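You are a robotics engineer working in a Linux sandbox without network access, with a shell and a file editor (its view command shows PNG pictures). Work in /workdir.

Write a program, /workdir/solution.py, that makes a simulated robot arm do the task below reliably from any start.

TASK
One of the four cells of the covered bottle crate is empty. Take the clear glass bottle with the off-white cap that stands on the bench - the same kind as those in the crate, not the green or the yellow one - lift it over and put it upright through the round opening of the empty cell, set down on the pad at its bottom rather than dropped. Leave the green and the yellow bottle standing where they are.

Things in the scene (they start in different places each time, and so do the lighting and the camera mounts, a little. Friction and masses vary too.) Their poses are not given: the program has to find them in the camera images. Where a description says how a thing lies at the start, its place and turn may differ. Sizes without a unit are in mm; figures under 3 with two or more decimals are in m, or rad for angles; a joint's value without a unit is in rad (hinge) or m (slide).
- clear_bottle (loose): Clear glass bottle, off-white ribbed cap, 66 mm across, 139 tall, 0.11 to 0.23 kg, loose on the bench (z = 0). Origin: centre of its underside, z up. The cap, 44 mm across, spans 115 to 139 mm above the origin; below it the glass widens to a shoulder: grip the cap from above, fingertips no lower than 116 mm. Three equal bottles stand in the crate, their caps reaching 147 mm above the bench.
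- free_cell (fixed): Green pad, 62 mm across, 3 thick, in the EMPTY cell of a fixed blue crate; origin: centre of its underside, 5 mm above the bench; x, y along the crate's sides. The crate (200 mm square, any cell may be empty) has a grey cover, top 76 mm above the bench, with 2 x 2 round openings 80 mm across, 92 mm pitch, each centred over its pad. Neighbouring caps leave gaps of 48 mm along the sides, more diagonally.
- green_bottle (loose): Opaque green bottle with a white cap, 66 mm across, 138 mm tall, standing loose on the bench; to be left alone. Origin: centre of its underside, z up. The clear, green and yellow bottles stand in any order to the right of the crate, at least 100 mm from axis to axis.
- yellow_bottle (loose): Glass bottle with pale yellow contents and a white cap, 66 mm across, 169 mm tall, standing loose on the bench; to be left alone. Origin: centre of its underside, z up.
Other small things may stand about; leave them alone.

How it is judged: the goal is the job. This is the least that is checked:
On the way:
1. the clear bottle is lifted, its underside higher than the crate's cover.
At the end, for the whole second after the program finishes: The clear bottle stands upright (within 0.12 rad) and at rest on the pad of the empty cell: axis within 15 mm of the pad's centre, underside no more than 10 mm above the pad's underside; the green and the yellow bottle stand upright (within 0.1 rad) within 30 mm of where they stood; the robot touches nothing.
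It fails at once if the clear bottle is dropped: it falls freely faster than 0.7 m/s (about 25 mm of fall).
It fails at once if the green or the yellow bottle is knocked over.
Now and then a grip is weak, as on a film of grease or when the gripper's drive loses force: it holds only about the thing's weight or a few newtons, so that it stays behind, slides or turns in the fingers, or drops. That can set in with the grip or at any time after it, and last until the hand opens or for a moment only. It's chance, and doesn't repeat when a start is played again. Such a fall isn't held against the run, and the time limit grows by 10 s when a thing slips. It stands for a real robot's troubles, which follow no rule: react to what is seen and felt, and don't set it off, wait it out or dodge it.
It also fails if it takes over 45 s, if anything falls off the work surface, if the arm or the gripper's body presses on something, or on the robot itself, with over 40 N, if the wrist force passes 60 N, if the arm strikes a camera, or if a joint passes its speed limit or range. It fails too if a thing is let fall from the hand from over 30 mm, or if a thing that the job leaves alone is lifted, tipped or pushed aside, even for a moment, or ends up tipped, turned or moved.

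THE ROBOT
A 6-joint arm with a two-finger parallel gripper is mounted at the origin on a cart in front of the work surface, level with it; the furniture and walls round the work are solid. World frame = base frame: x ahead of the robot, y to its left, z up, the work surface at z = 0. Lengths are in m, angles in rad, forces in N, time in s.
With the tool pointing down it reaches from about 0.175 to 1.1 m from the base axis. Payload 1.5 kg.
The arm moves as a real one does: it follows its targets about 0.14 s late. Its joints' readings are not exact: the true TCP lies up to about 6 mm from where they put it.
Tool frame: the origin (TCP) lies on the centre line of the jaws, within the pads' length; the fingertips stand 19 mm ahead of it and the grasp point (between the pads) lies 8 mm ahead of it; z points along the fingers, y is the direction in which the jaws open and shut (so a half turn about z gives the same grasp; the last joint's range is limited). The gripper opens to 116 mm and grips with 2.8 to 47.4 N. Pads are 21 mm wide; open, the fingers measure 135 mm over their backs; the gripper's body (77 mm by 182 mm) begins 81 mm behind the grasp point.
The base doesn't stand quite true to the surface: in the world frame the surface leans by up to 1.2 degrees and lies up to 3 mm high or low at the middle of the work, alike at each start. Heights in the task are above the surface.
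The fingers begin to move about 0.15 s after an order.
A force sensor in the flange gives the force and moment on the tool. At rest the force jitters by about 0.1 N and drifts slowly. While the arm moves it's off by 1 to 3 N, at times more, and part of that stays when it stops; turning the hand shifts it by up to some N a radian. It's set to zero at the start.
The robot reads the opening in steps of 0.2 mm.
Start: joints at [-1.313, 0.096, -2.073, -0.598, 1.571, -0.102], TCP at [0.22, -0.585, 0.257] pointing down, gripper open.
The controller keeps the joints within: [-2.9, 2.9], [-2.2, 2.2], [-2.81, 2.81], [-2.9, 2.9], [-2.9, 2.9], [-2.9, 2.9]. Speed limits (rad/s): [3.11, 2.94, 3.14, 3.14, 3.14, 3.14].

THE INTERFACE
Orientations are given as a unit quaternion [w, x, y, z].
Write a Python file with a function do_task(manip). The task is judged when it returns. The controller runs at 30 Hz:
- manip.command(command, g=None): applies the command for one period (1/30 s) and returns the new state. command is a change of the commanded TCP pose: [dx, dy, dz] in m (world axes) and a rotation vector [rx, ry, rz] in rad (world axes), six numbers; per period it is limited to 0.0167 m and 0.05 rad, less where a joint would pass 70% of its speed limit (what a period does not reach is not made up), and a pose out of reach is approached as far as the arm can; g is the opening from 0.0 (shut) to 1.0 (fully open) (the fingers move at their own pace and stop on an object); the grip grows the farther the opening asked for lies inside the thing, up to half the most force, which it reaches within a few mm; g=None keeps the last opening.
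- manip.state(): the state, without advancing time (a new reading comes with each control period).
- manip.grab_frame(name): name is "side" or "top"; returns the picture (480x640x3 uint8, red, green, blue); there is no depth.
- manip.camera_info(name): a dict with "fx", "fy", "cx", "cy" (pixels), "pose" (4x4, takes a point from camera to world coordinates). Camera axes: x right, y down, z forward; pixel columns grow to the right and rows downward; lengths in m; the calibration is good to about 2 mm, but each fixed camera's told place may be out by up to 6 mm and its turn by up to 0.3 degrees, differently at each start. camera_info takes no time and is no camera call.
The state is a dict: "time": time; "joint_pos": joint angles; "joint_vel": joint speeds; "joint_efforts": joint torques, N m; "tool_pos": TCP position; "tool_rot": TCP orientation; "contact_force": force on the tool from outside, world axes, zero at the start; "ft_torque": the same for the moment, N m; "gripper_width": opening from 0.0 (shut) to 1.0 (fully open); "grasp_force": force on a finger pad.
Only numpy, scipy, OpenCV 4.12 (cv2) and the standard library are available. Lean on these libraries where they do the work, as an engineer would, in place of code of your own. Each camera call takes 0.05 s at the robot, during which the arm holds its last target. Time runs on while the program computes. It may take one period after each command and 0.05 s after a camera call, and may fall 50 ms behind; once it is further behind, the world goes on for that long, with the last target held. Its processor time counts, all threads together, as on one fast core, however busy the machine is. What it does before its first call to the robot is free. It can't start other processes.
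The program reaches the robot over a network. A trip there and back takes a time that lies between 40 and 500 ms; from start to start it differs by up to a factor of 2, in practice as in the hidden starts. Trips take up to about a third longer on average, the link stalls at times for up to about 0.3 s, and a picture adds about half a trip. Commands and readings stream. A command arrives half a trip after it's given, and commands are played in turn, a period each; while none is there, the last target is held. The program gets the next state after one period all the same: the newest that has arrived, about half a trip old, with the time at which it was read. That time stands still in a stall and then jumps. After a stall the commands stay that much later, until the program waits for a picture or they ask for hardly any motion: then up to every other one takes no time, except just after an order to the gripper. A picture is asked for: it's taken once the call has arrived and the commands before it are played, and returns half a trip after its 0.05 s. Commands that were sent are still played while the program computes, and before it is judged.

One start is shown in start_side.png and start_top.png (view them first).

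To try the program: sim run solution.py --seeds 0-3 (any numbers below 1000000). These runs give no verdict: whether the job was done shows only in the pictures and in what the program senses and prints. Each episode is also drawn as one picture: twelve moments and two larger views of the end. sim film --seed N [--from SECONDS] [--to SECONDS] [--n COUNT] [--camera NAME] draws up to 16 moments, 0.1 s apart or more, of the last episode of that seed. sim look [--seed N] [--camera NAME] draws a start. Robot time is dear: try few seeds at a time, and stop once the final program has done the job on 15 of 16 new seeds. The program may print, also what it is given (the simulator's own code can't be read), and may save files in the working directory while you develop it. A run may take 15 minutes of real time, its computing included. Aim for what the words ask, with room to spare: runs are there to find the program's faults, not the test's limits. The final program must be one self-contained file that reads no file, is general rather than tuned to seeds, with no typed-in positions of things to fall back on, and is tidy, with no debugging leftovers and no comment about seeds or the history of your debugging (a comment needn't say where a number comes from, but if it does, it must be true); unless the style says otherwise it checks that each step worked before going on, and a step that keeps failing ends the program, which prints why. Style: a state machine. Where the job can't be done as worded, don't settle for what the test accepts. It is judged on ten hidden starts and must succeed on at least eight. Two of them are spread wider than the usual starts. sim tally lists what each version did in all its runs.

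View /workdir/start_side.png

View /workdir/start_top.png

```bash
cd /workdir; ls -la; sim --help; sim run --help; sim look --help; sim film --help; python3 -V; nproc
```

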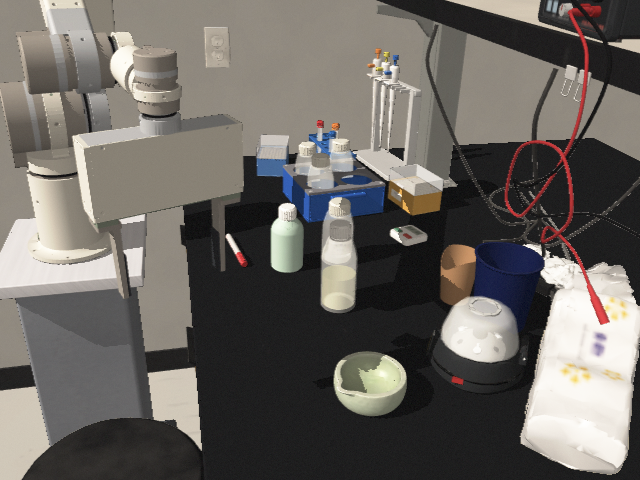

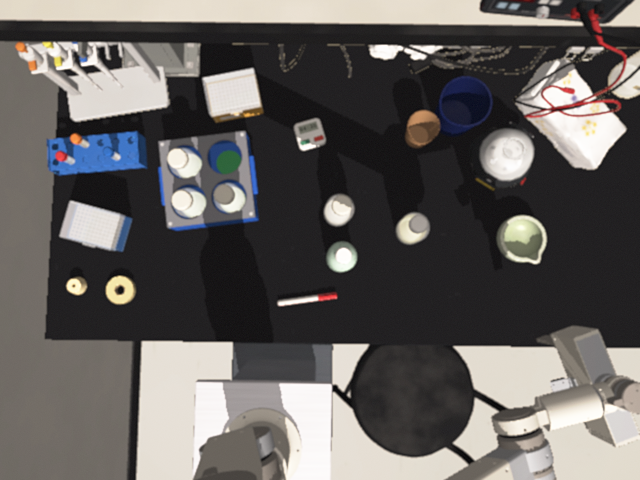

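```text
total 868
drwxr-xr-x  3 agent agent   4096 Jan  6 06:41 .
drwxr-xr-x 23 root  root    4096 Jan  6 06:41 ..
drwxr-xr-x  2 agent agent   4096 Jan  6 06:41 pics
-rw-r--r--  1 agent agent 454788 Jan  1  1970 start_side.png
-rw-r--r--  1 agent agent 416503 Jan  1  1970 start_top.png
usage: sim [-h] {run,look,film,tally} ...

positional arguments:
  {run,look,film,tally}

options:
  -h, --help            show this help message and exit
usage: sim run [-h] [--seeds SEEDS] [--film] program

positional arguments:
  program

options:
  -h, --help     show this help message and exit
  --seeds SEEDS
  --film
usage: sim look [-h] [--seed SEED] [--camera CAMERA]

options:
  -h, --help       show this help message and exit
  --seed SEED
  --camera CAMERA
usage: sim film [-h] [--seed SEED] [--from START] [--to STOP] [--n N]
                [--camera CAMERA]

options:
  -h, --help       show this help message and exit
  --seed SEED
  --from START
  --to STOP
  --n N
  --camera CAMERA
Python 3.13.15
4
```

```bash
cd /workdir; ls pics; sim look --seed 1; sim look --seed 2 --camera top; ls pics; sim tally
```

```text
picture: /workdir/pics/look_1.png
picture: /workdir/pics/look_2.png
look_1.png
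look_2.png
no runs yet
```

View /workdir/pics/look_1.png

View /workdir/pics/look_2.png

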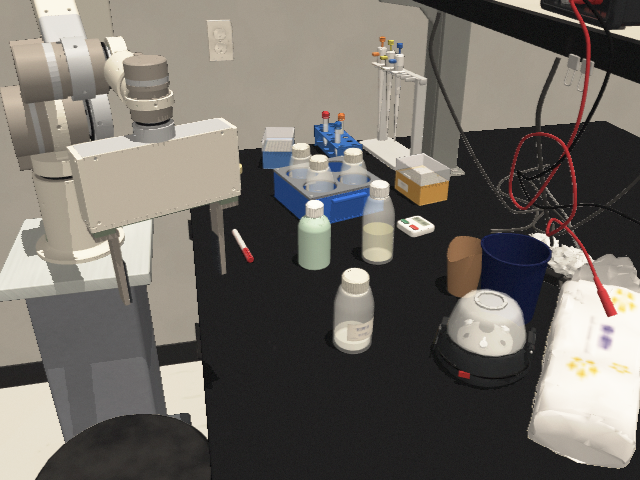

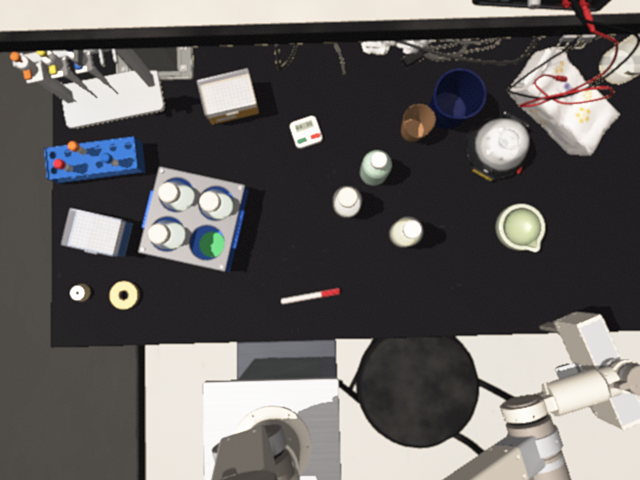

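```bash
cd /workdir; mkdir -p data dev; cat > dev/cap.py <<'E'
import numpy as np, pickle, time, os
def do_task(manip):
    d={}
    s=manip.state(); print(s)
    for n in ("top","side"):
        d[n]=manip.grab_frame(n); d[n+"_info"]=manip.camera_info(n); print(manip.state()["time"])
    d["top2"]=manip.grab_frame("top")
    print(d["top_info"],d["side_info"])
    k=len(os.listdir("/workdir/data"))
    pickle.dump(d,open("/workdir/data/%d.pkl"%time.time_ns(),"wb"))
E
time sim run dev/cap.py --seeds 0-1; ls data
```

```text
seed 0: ran (1.99 s)
  peaks (forces smoothed over 0.04 s; joint_speed as a share of its limit): {'wrist_N': 0.03, 'joint_speed': 0.0}
  printed:
    {'time': 0.0, 'joint_pos': array([-1.31351082,  0.09602296, -2.07380743, -0.59747422,  1.57079937,
           -0.10252145]), 'joint_vel': array([ 0.00097876, -0.00054947, -0.0017565 , -0.00111921, -0.00160114,
            0.00018593]), 'joint_efforts': array([ 1.10334508e-01, -2.10617624e+01,  2.05155404e+01, -2.35016875e+00,
           -4.62396381e-05,  2.47892456e-03]), 'tool_pos': array([ 0.21990683, -0.58457083,  0.25669211]), 'tool_rot': array([-5.08362966e-04,  8.22220390e-01, -5.69168712e-01, -5.91480705e-04]), 'contact_force': array([0., 0., 0.]), 'ft_torque': array([-6.23532577e-05, -8.77330256e-04,  5.30706196e-04]), 'grasp_force': 0.0, 'gripper_width': 0.9992932253059819}
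    0.1667
    0.3833
    {'fx': 572.3818915488681, 'fy': 572.3818915488681, 'cx': 314.0611859137376, 'cy': 231.90053930334025, 'pose': array([[ 0.00265133, -0.99610701,  0.08811241,  0.39861352],
           [-0.99988879, -0.00393389, -0.0143854 , -0.08005844],
           [ 0.01467602, -0.08806447, -0.99600666,  1.34963678],
           [ 0.        ,  0.        ,  0.        ,  1.        ]])} {'fx': 611.3825423456664, 'fy': 611.3825423456664, 'cx': 312.3341869478622, 'cy': 236.4821975628726, 'pose': array([[ 0.97432064, -0.11546777,  0.19330415,  0.24352182],
           [-0.22464867, -0.44039092,  0.86924612, -1.26215218],
           [-0.01524052, -0.89034995, -0.45502164,  0.63754489],
           [ 0.        ,  0.        ,  0.        ,  1.        ]])}
seed 1: ran (1.98 s)
  peaks (forces smoothed over 0.04 s; joint_speed as a share of its limit): {'wrist_N': 0.03, 'joint_speed': 0.0}
  printed:
    {'time': 0.0, 'joint_pos': array([-1.31350084,  0.0960321 , -2.07382133, -0.59748414,  1.57080219,
           -0.10249508]), 'joint_vel': array([-0.00018022,  0.00026754, -0.00150931, -0.00049144,  0.00162396,
            0.00164831]), 'joint_efforts': array([ 1.11627932e-01, -2.10695838e+01,  2.05184925e+01, -2.34928297e+00,
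            6.54476148e-03,  5.64745974e-03]), 'tool_pos': array([ 0.21991199, -0.58456361,  0.25668009]), 'tool_rot': array([-5.13688296e-04,  8.22215716e-01, -5.69175454e-01, -5.95557379e-04]), 'contact_force': array([0., 0., 0.]), 'ft_torque': array([0.01016876, 0.00677878, 0.0038317 ]), 'grasp_force': 0.0, 'gripper_width': 0.9992932253059819}
    0.1583
    0.3917
    {'fx': 572.3818915488681, 'fy': 572.3818915488681, 'cx': 314.0611859137376, 'cy': 231.90053930334025, 'pose': array([[-0.01932186, -0.9977907 ,  0.06356402,  0.39840284],
           [-0.9996454 ,  0.01811439, -0.01951799, -0.09080641],
           [ 0.01832345, -0.0639186 , -0.99778688,  1.34529172],
           [ 0.        ,  0.        ,  0.        ,  1.        ]])} {'fx': 611.3825423456664, 'fy': 611.3825423456664, 'cx': 312.3341869478622, 'cy': 236.4821975628726, 'pose': array([[ 0.97797995, -0.10477539,  0.18049194,  0.26103535],
           [-0.2086564 , -0.47343761,  0.85575659, -1.25685908],
           [-0.00421055, -0.87457358, -0.48487454,  0.66073264],
           [ 0.        ,  0.        ,  0.        ,  1.        ]])}
2 run
1799217718230817227.pkl
1799217719273297692.pkl

real	0m4.668s
user	0m0.026s
sys	0m0.008s
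```

```bash
cd /workdir; sed -i 's/; print(s)//; s/    print(d\["top_info.*//; s/; print(manip.state()\["time"\])//' dev/cap.py; sim run dev/cap.py --seeds 2-19 | grep -c ran; cd data; i=0; for f in $(ls | sort); do mv $f s$i.pkl; i=$((i+1)); done; cd ..
cat > dev/mont.py <<'E'
import pickle,cv2,numpy as np
D=[pickle.load(open(f'data/s{i}.pkl','rb')) for i in range(20)]
def m(ims,c): return np.vstack([np.hstack(ims[i:i+c]) for i in range(0,len(ims),c)])
cv2.imwrite('pics/mt.png',m([d['top'][70:330,100:500,::-1] for d in D],4))
cv2.imwrite('pics/ms.png',m([d['side'][100:400,180:500,::-1] for d in D],5))
cv2.imwrite('pics/z.png',m([cv2.resize(d['top'][110:300,130:460,::-1],None,fx=3,fy=3,interpolation=cv2.INTER_CUBIC) for d in D[:4]],2))
E
python3 dev/mont.py
```

View /workdir/pics/mt.png

View /workdir/pics/ms.png

View /workdir/pics/z.png

```text
18
```

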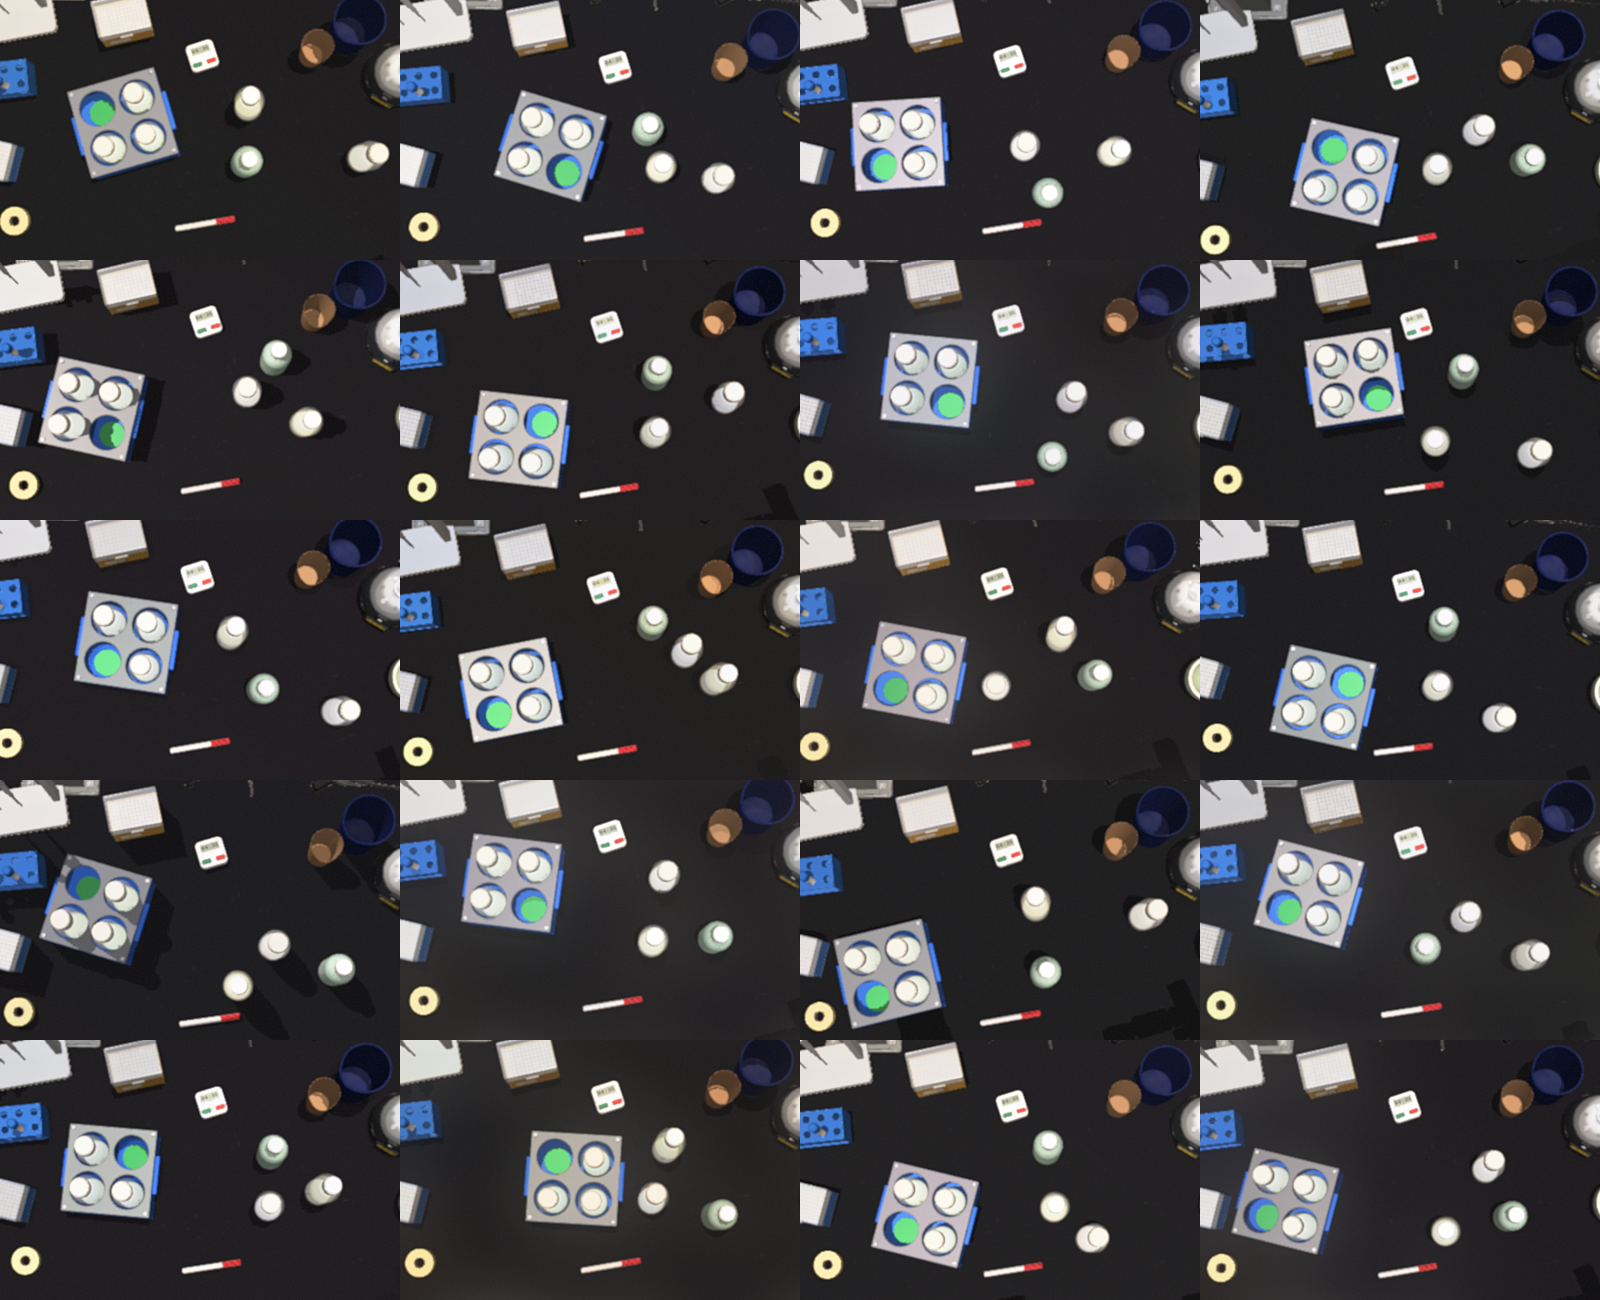

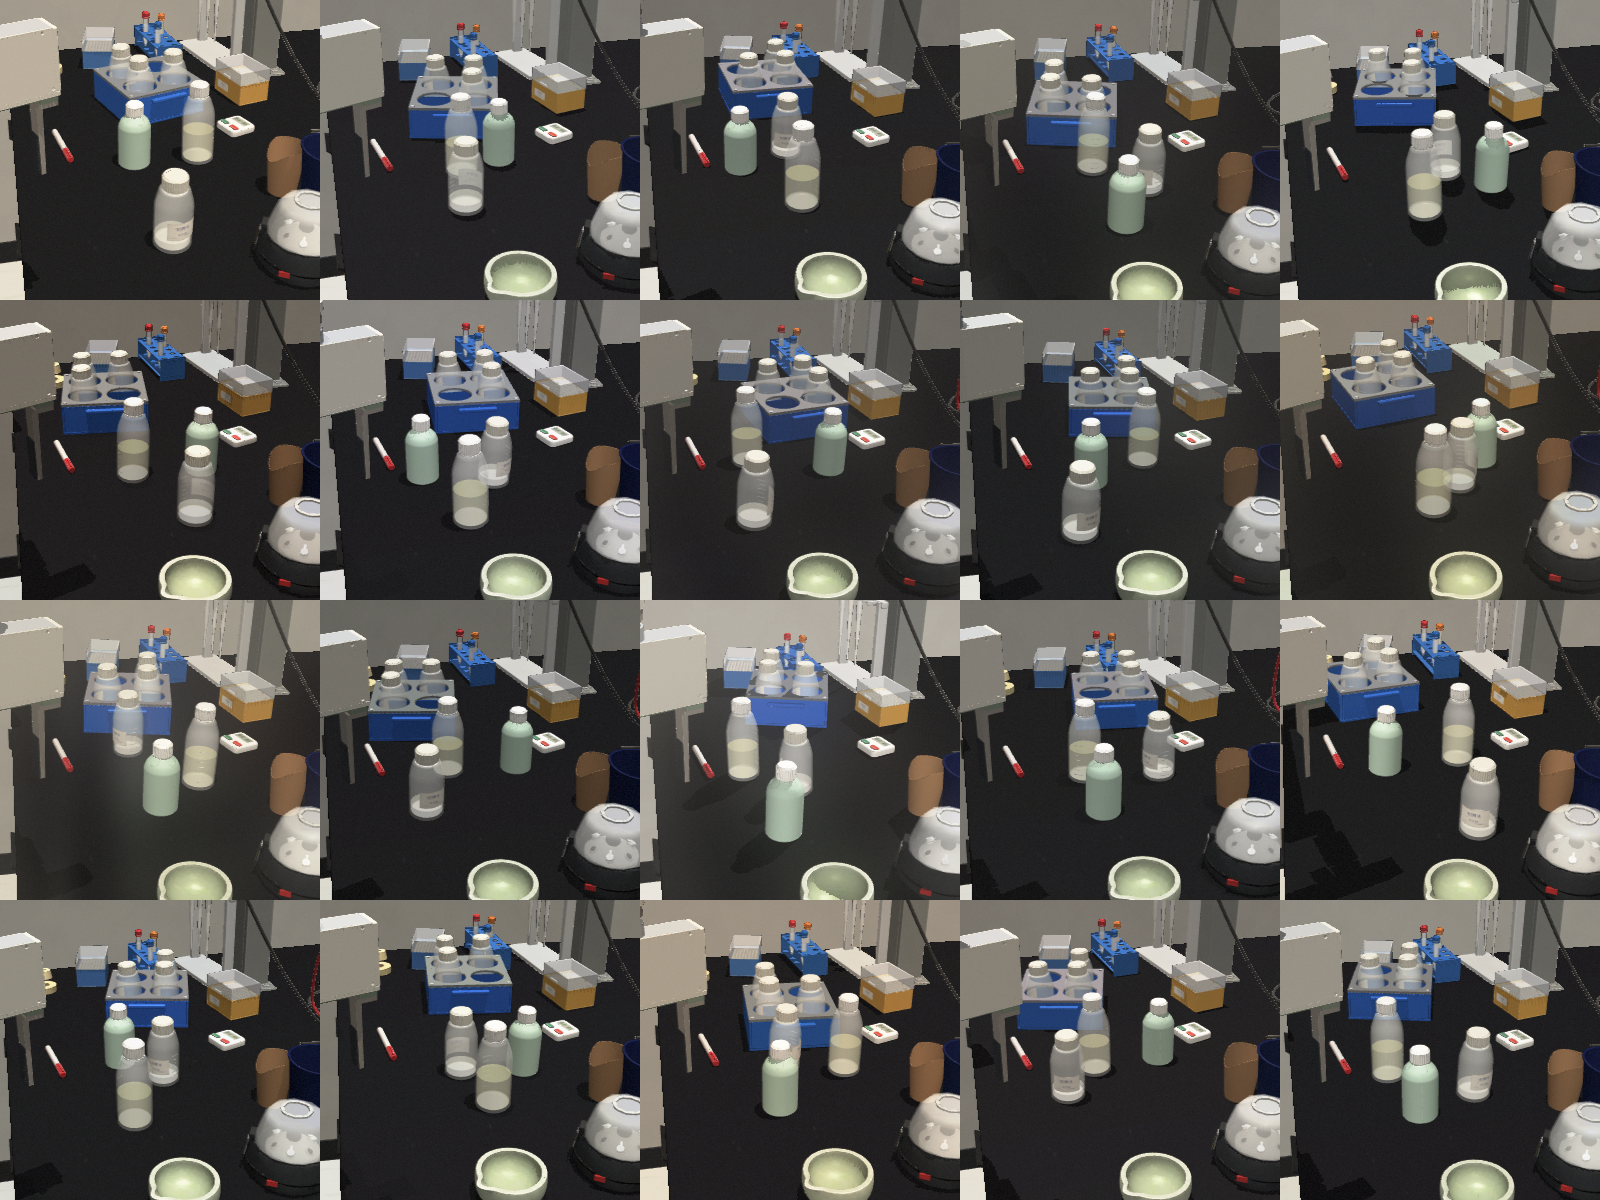

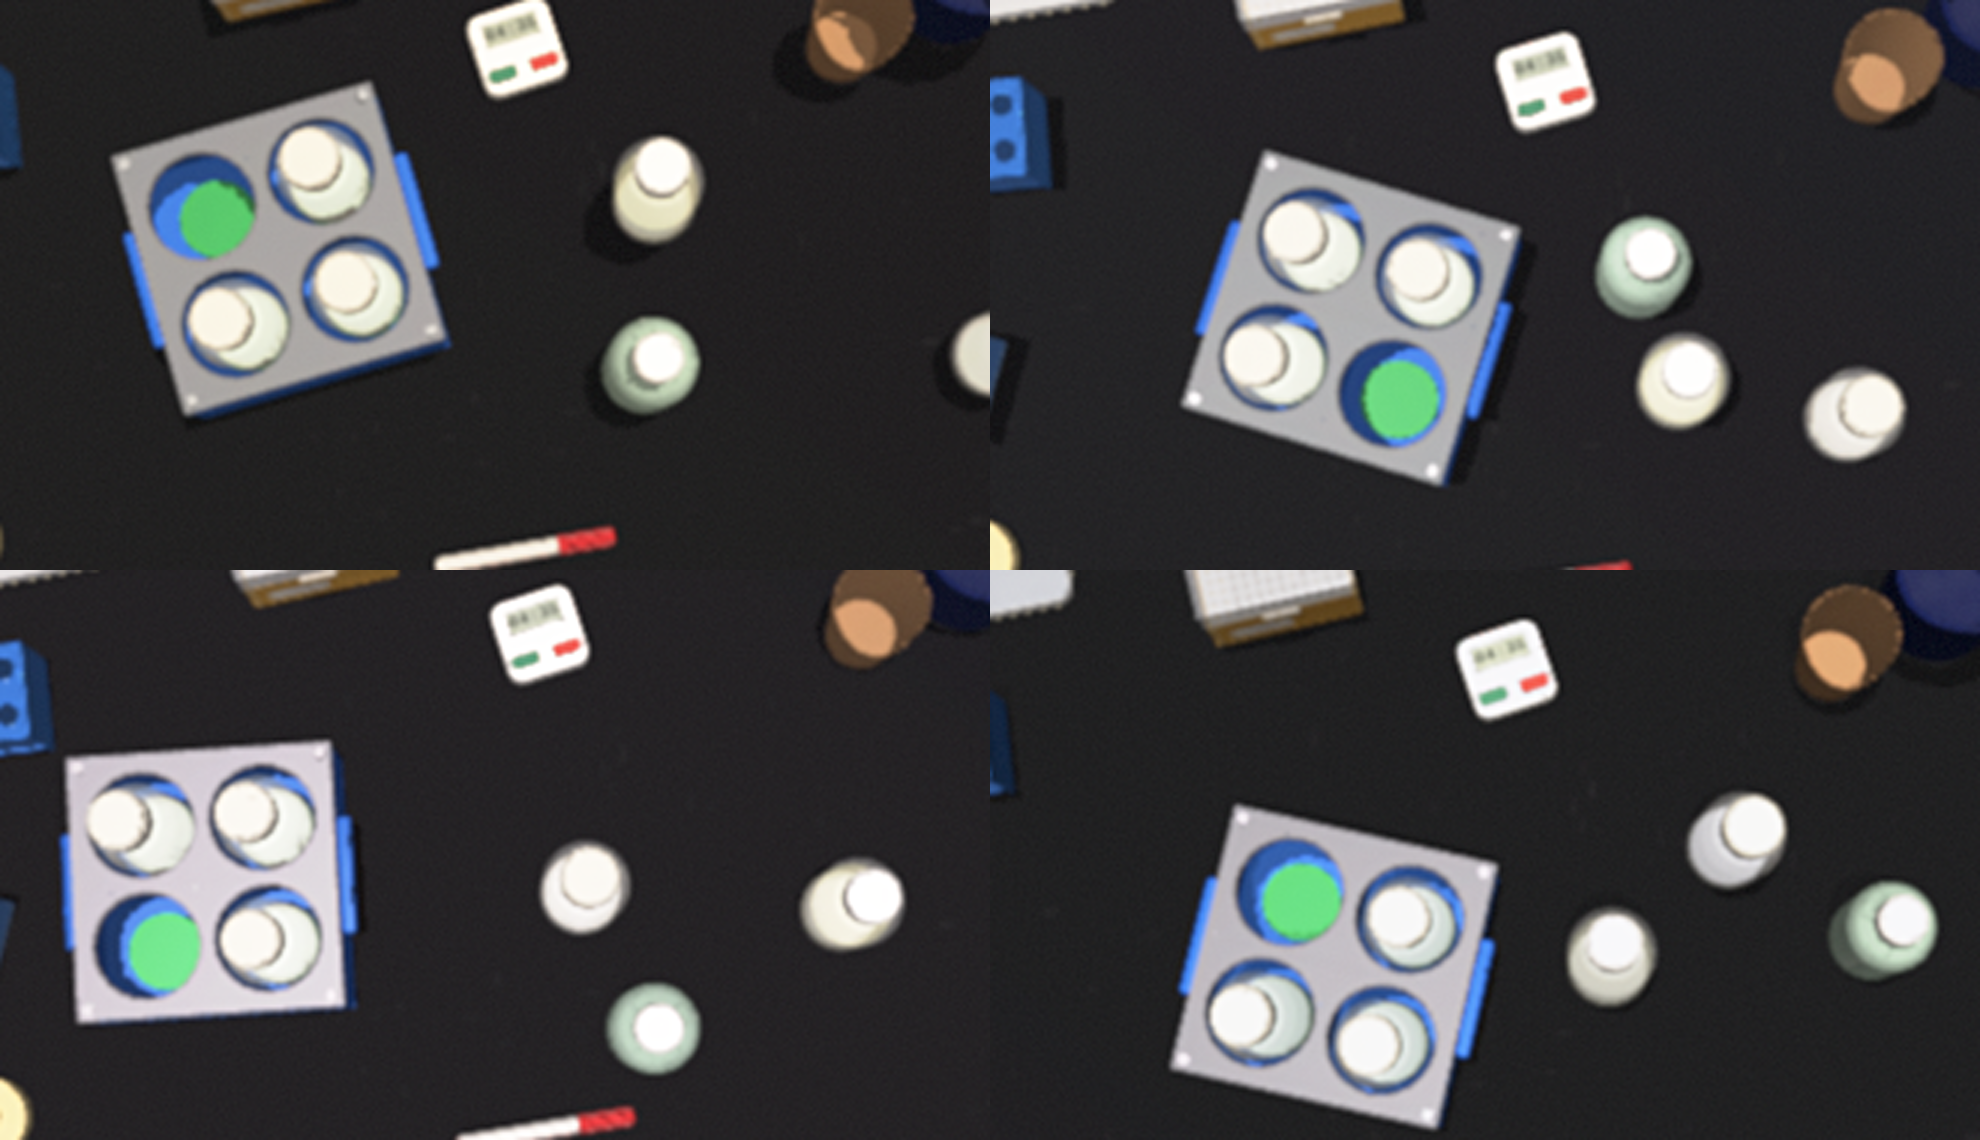

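```bash
cd /workdir; mkdir -p g; cat > dev/cap2.py <<'E'
import numpy as np, pickle, time, os
from scipy.spatial.transform import Rotation as R
def rot(q): return R.from_quat([*q[1:],q[0]])
def down(yaw): return R.from_euler('z',yaw)*R.from_euler('x',np.pi)
def do_task(manip):
    s=manip.state(); P=s['tool_pos'].copy(); Q=rot(s['tool_rot']); out=[]
    def go(p,q,g):
        nonlocal P,Q
        d=np.array(p)-P; r=(q*Q.inv()).as_rotvec()
        n=int(max(np.linalg.norm(d)/.3,np.linalg.norm(r)/.9,.4)*1.6*30)
        u=np.linspace(0,1,n+1); u=3*u*u-2*u**3
        for k in np.diff(u): manip.command(np.r_[d*k,r*k],g)
        P=np.array(p);Q=q
        for i in range(15): s=manip.command(np.zeros(6))
        d={n:manip.grab_frame(n) for n in('top','side')}
        s=manip.command(np.zeros(6))
        d.update({n+'_info':manip.camera_info(n) for n in('top','side')}); d['s']=s; out.append(d)
        print(s['time'],(s['tool_pos']-P).round(4),(rot(s['tool_rot'])*Q.inv()).as_rotvec().round(4),s['joint_pos'].round(2),s['contact_force'].round(2),s['ft_torque'].round(3))
    go(P,Q,1)
    go([.45,-.25,.25],down(-np.pi/2),.7)
    go([.52,-.2,.22],down(-np.pi/4),.7)
    go([.52,-.2,.22],down(0),.7)
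    go([.52,-.2,.22],R.from_euler('y',-.6)*down(0),.7)
    go([.52,.12,.3],down(0),.7)
    pickle.dump(out,open("/workdir/g/%d.pkl"%time.time_ns(),"wb"))
E
sim run dev/cap2.py --seeds 0; python3 - <<'E'
import pickle,cv2,numpy as np,glob
D=pickle.load(open(glob.glob('g/*.pkl')[0],'rb'))
def m(ims,c): return np.vstack([np.hstack(ims[i:i+c]) for i in range(0,len(ims),c)])
cv2.imwrite('pics/a.png',m([d['top'][...,::-1] for d in D],3))
cv2.imwrite('pics/b.png',m([d['side'][...,::-1] for d in D],3))
E
```

View /workdir/pics/a.png

View /workdir/pics/b.png

```text
seed 0: ran (15.64 s)
  peaks (forces smoothed over 0.04 s; joint_speed as a share of its limit): {'wrist_N': 0.82, 'joint_speed': 0.39}
  printed:
    1.5833 [ 0.  0. -0.] [ 0.  0. -0.] [-1.31  0.1  -2.07 -0.6   1.57 -0.1 ] [0.24 0.14 0.07] [0.005 0.004 0.005]
    4.6917 [-0.0002 -0.0006  0.0006] [-0.0012  0.0005 -0.0007] [-0.63 -0.13 -2.31 -0.61  1.57  0.94] [ 1.57 -0.75 -0.08] [-0.022 -0.053 -0.003]
    7.05 [-0.     -0.0005  0.0007] [-0.0018 -0.0006  0.    ] [-0.48  0.01 -2.25 -0.7   1.57  0.3 ] [-2.63 -0.16  0.11] [-0.005  0.092  0.018]
    9.3917 [ 0.0002 -0.0001  0.0007] [-0.0001 -0.0015  0.0006] [-0.48  0.01 -2.25 -0.7   1.57 -0.48] [-6.58 -2.59 -0.03] [-0.08   0.202  0.05 ]
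    11.4583 [ 0.0003 -0.0005  0.0014] [-0.0009 -0.0025  0.0001] [-0.62  0.12 -2.53 -1.59  1.9  -0.53] [-4.63 -2.83 -2.73] [-0.075  0.59  -0.02 ]
    14.2333 [ 0.0001 -0.0005  0.0007] [-0.0004 -0.0015 -0.0001] [ 0.11 -0.16 -2.22 -0.49  1.57  0.11] [-6.42 -2.84  0.04] [-0.066  0.212  0.049]
seed 0 drawn, picture: /workdir/pics/film_21_0.png
1 run
```

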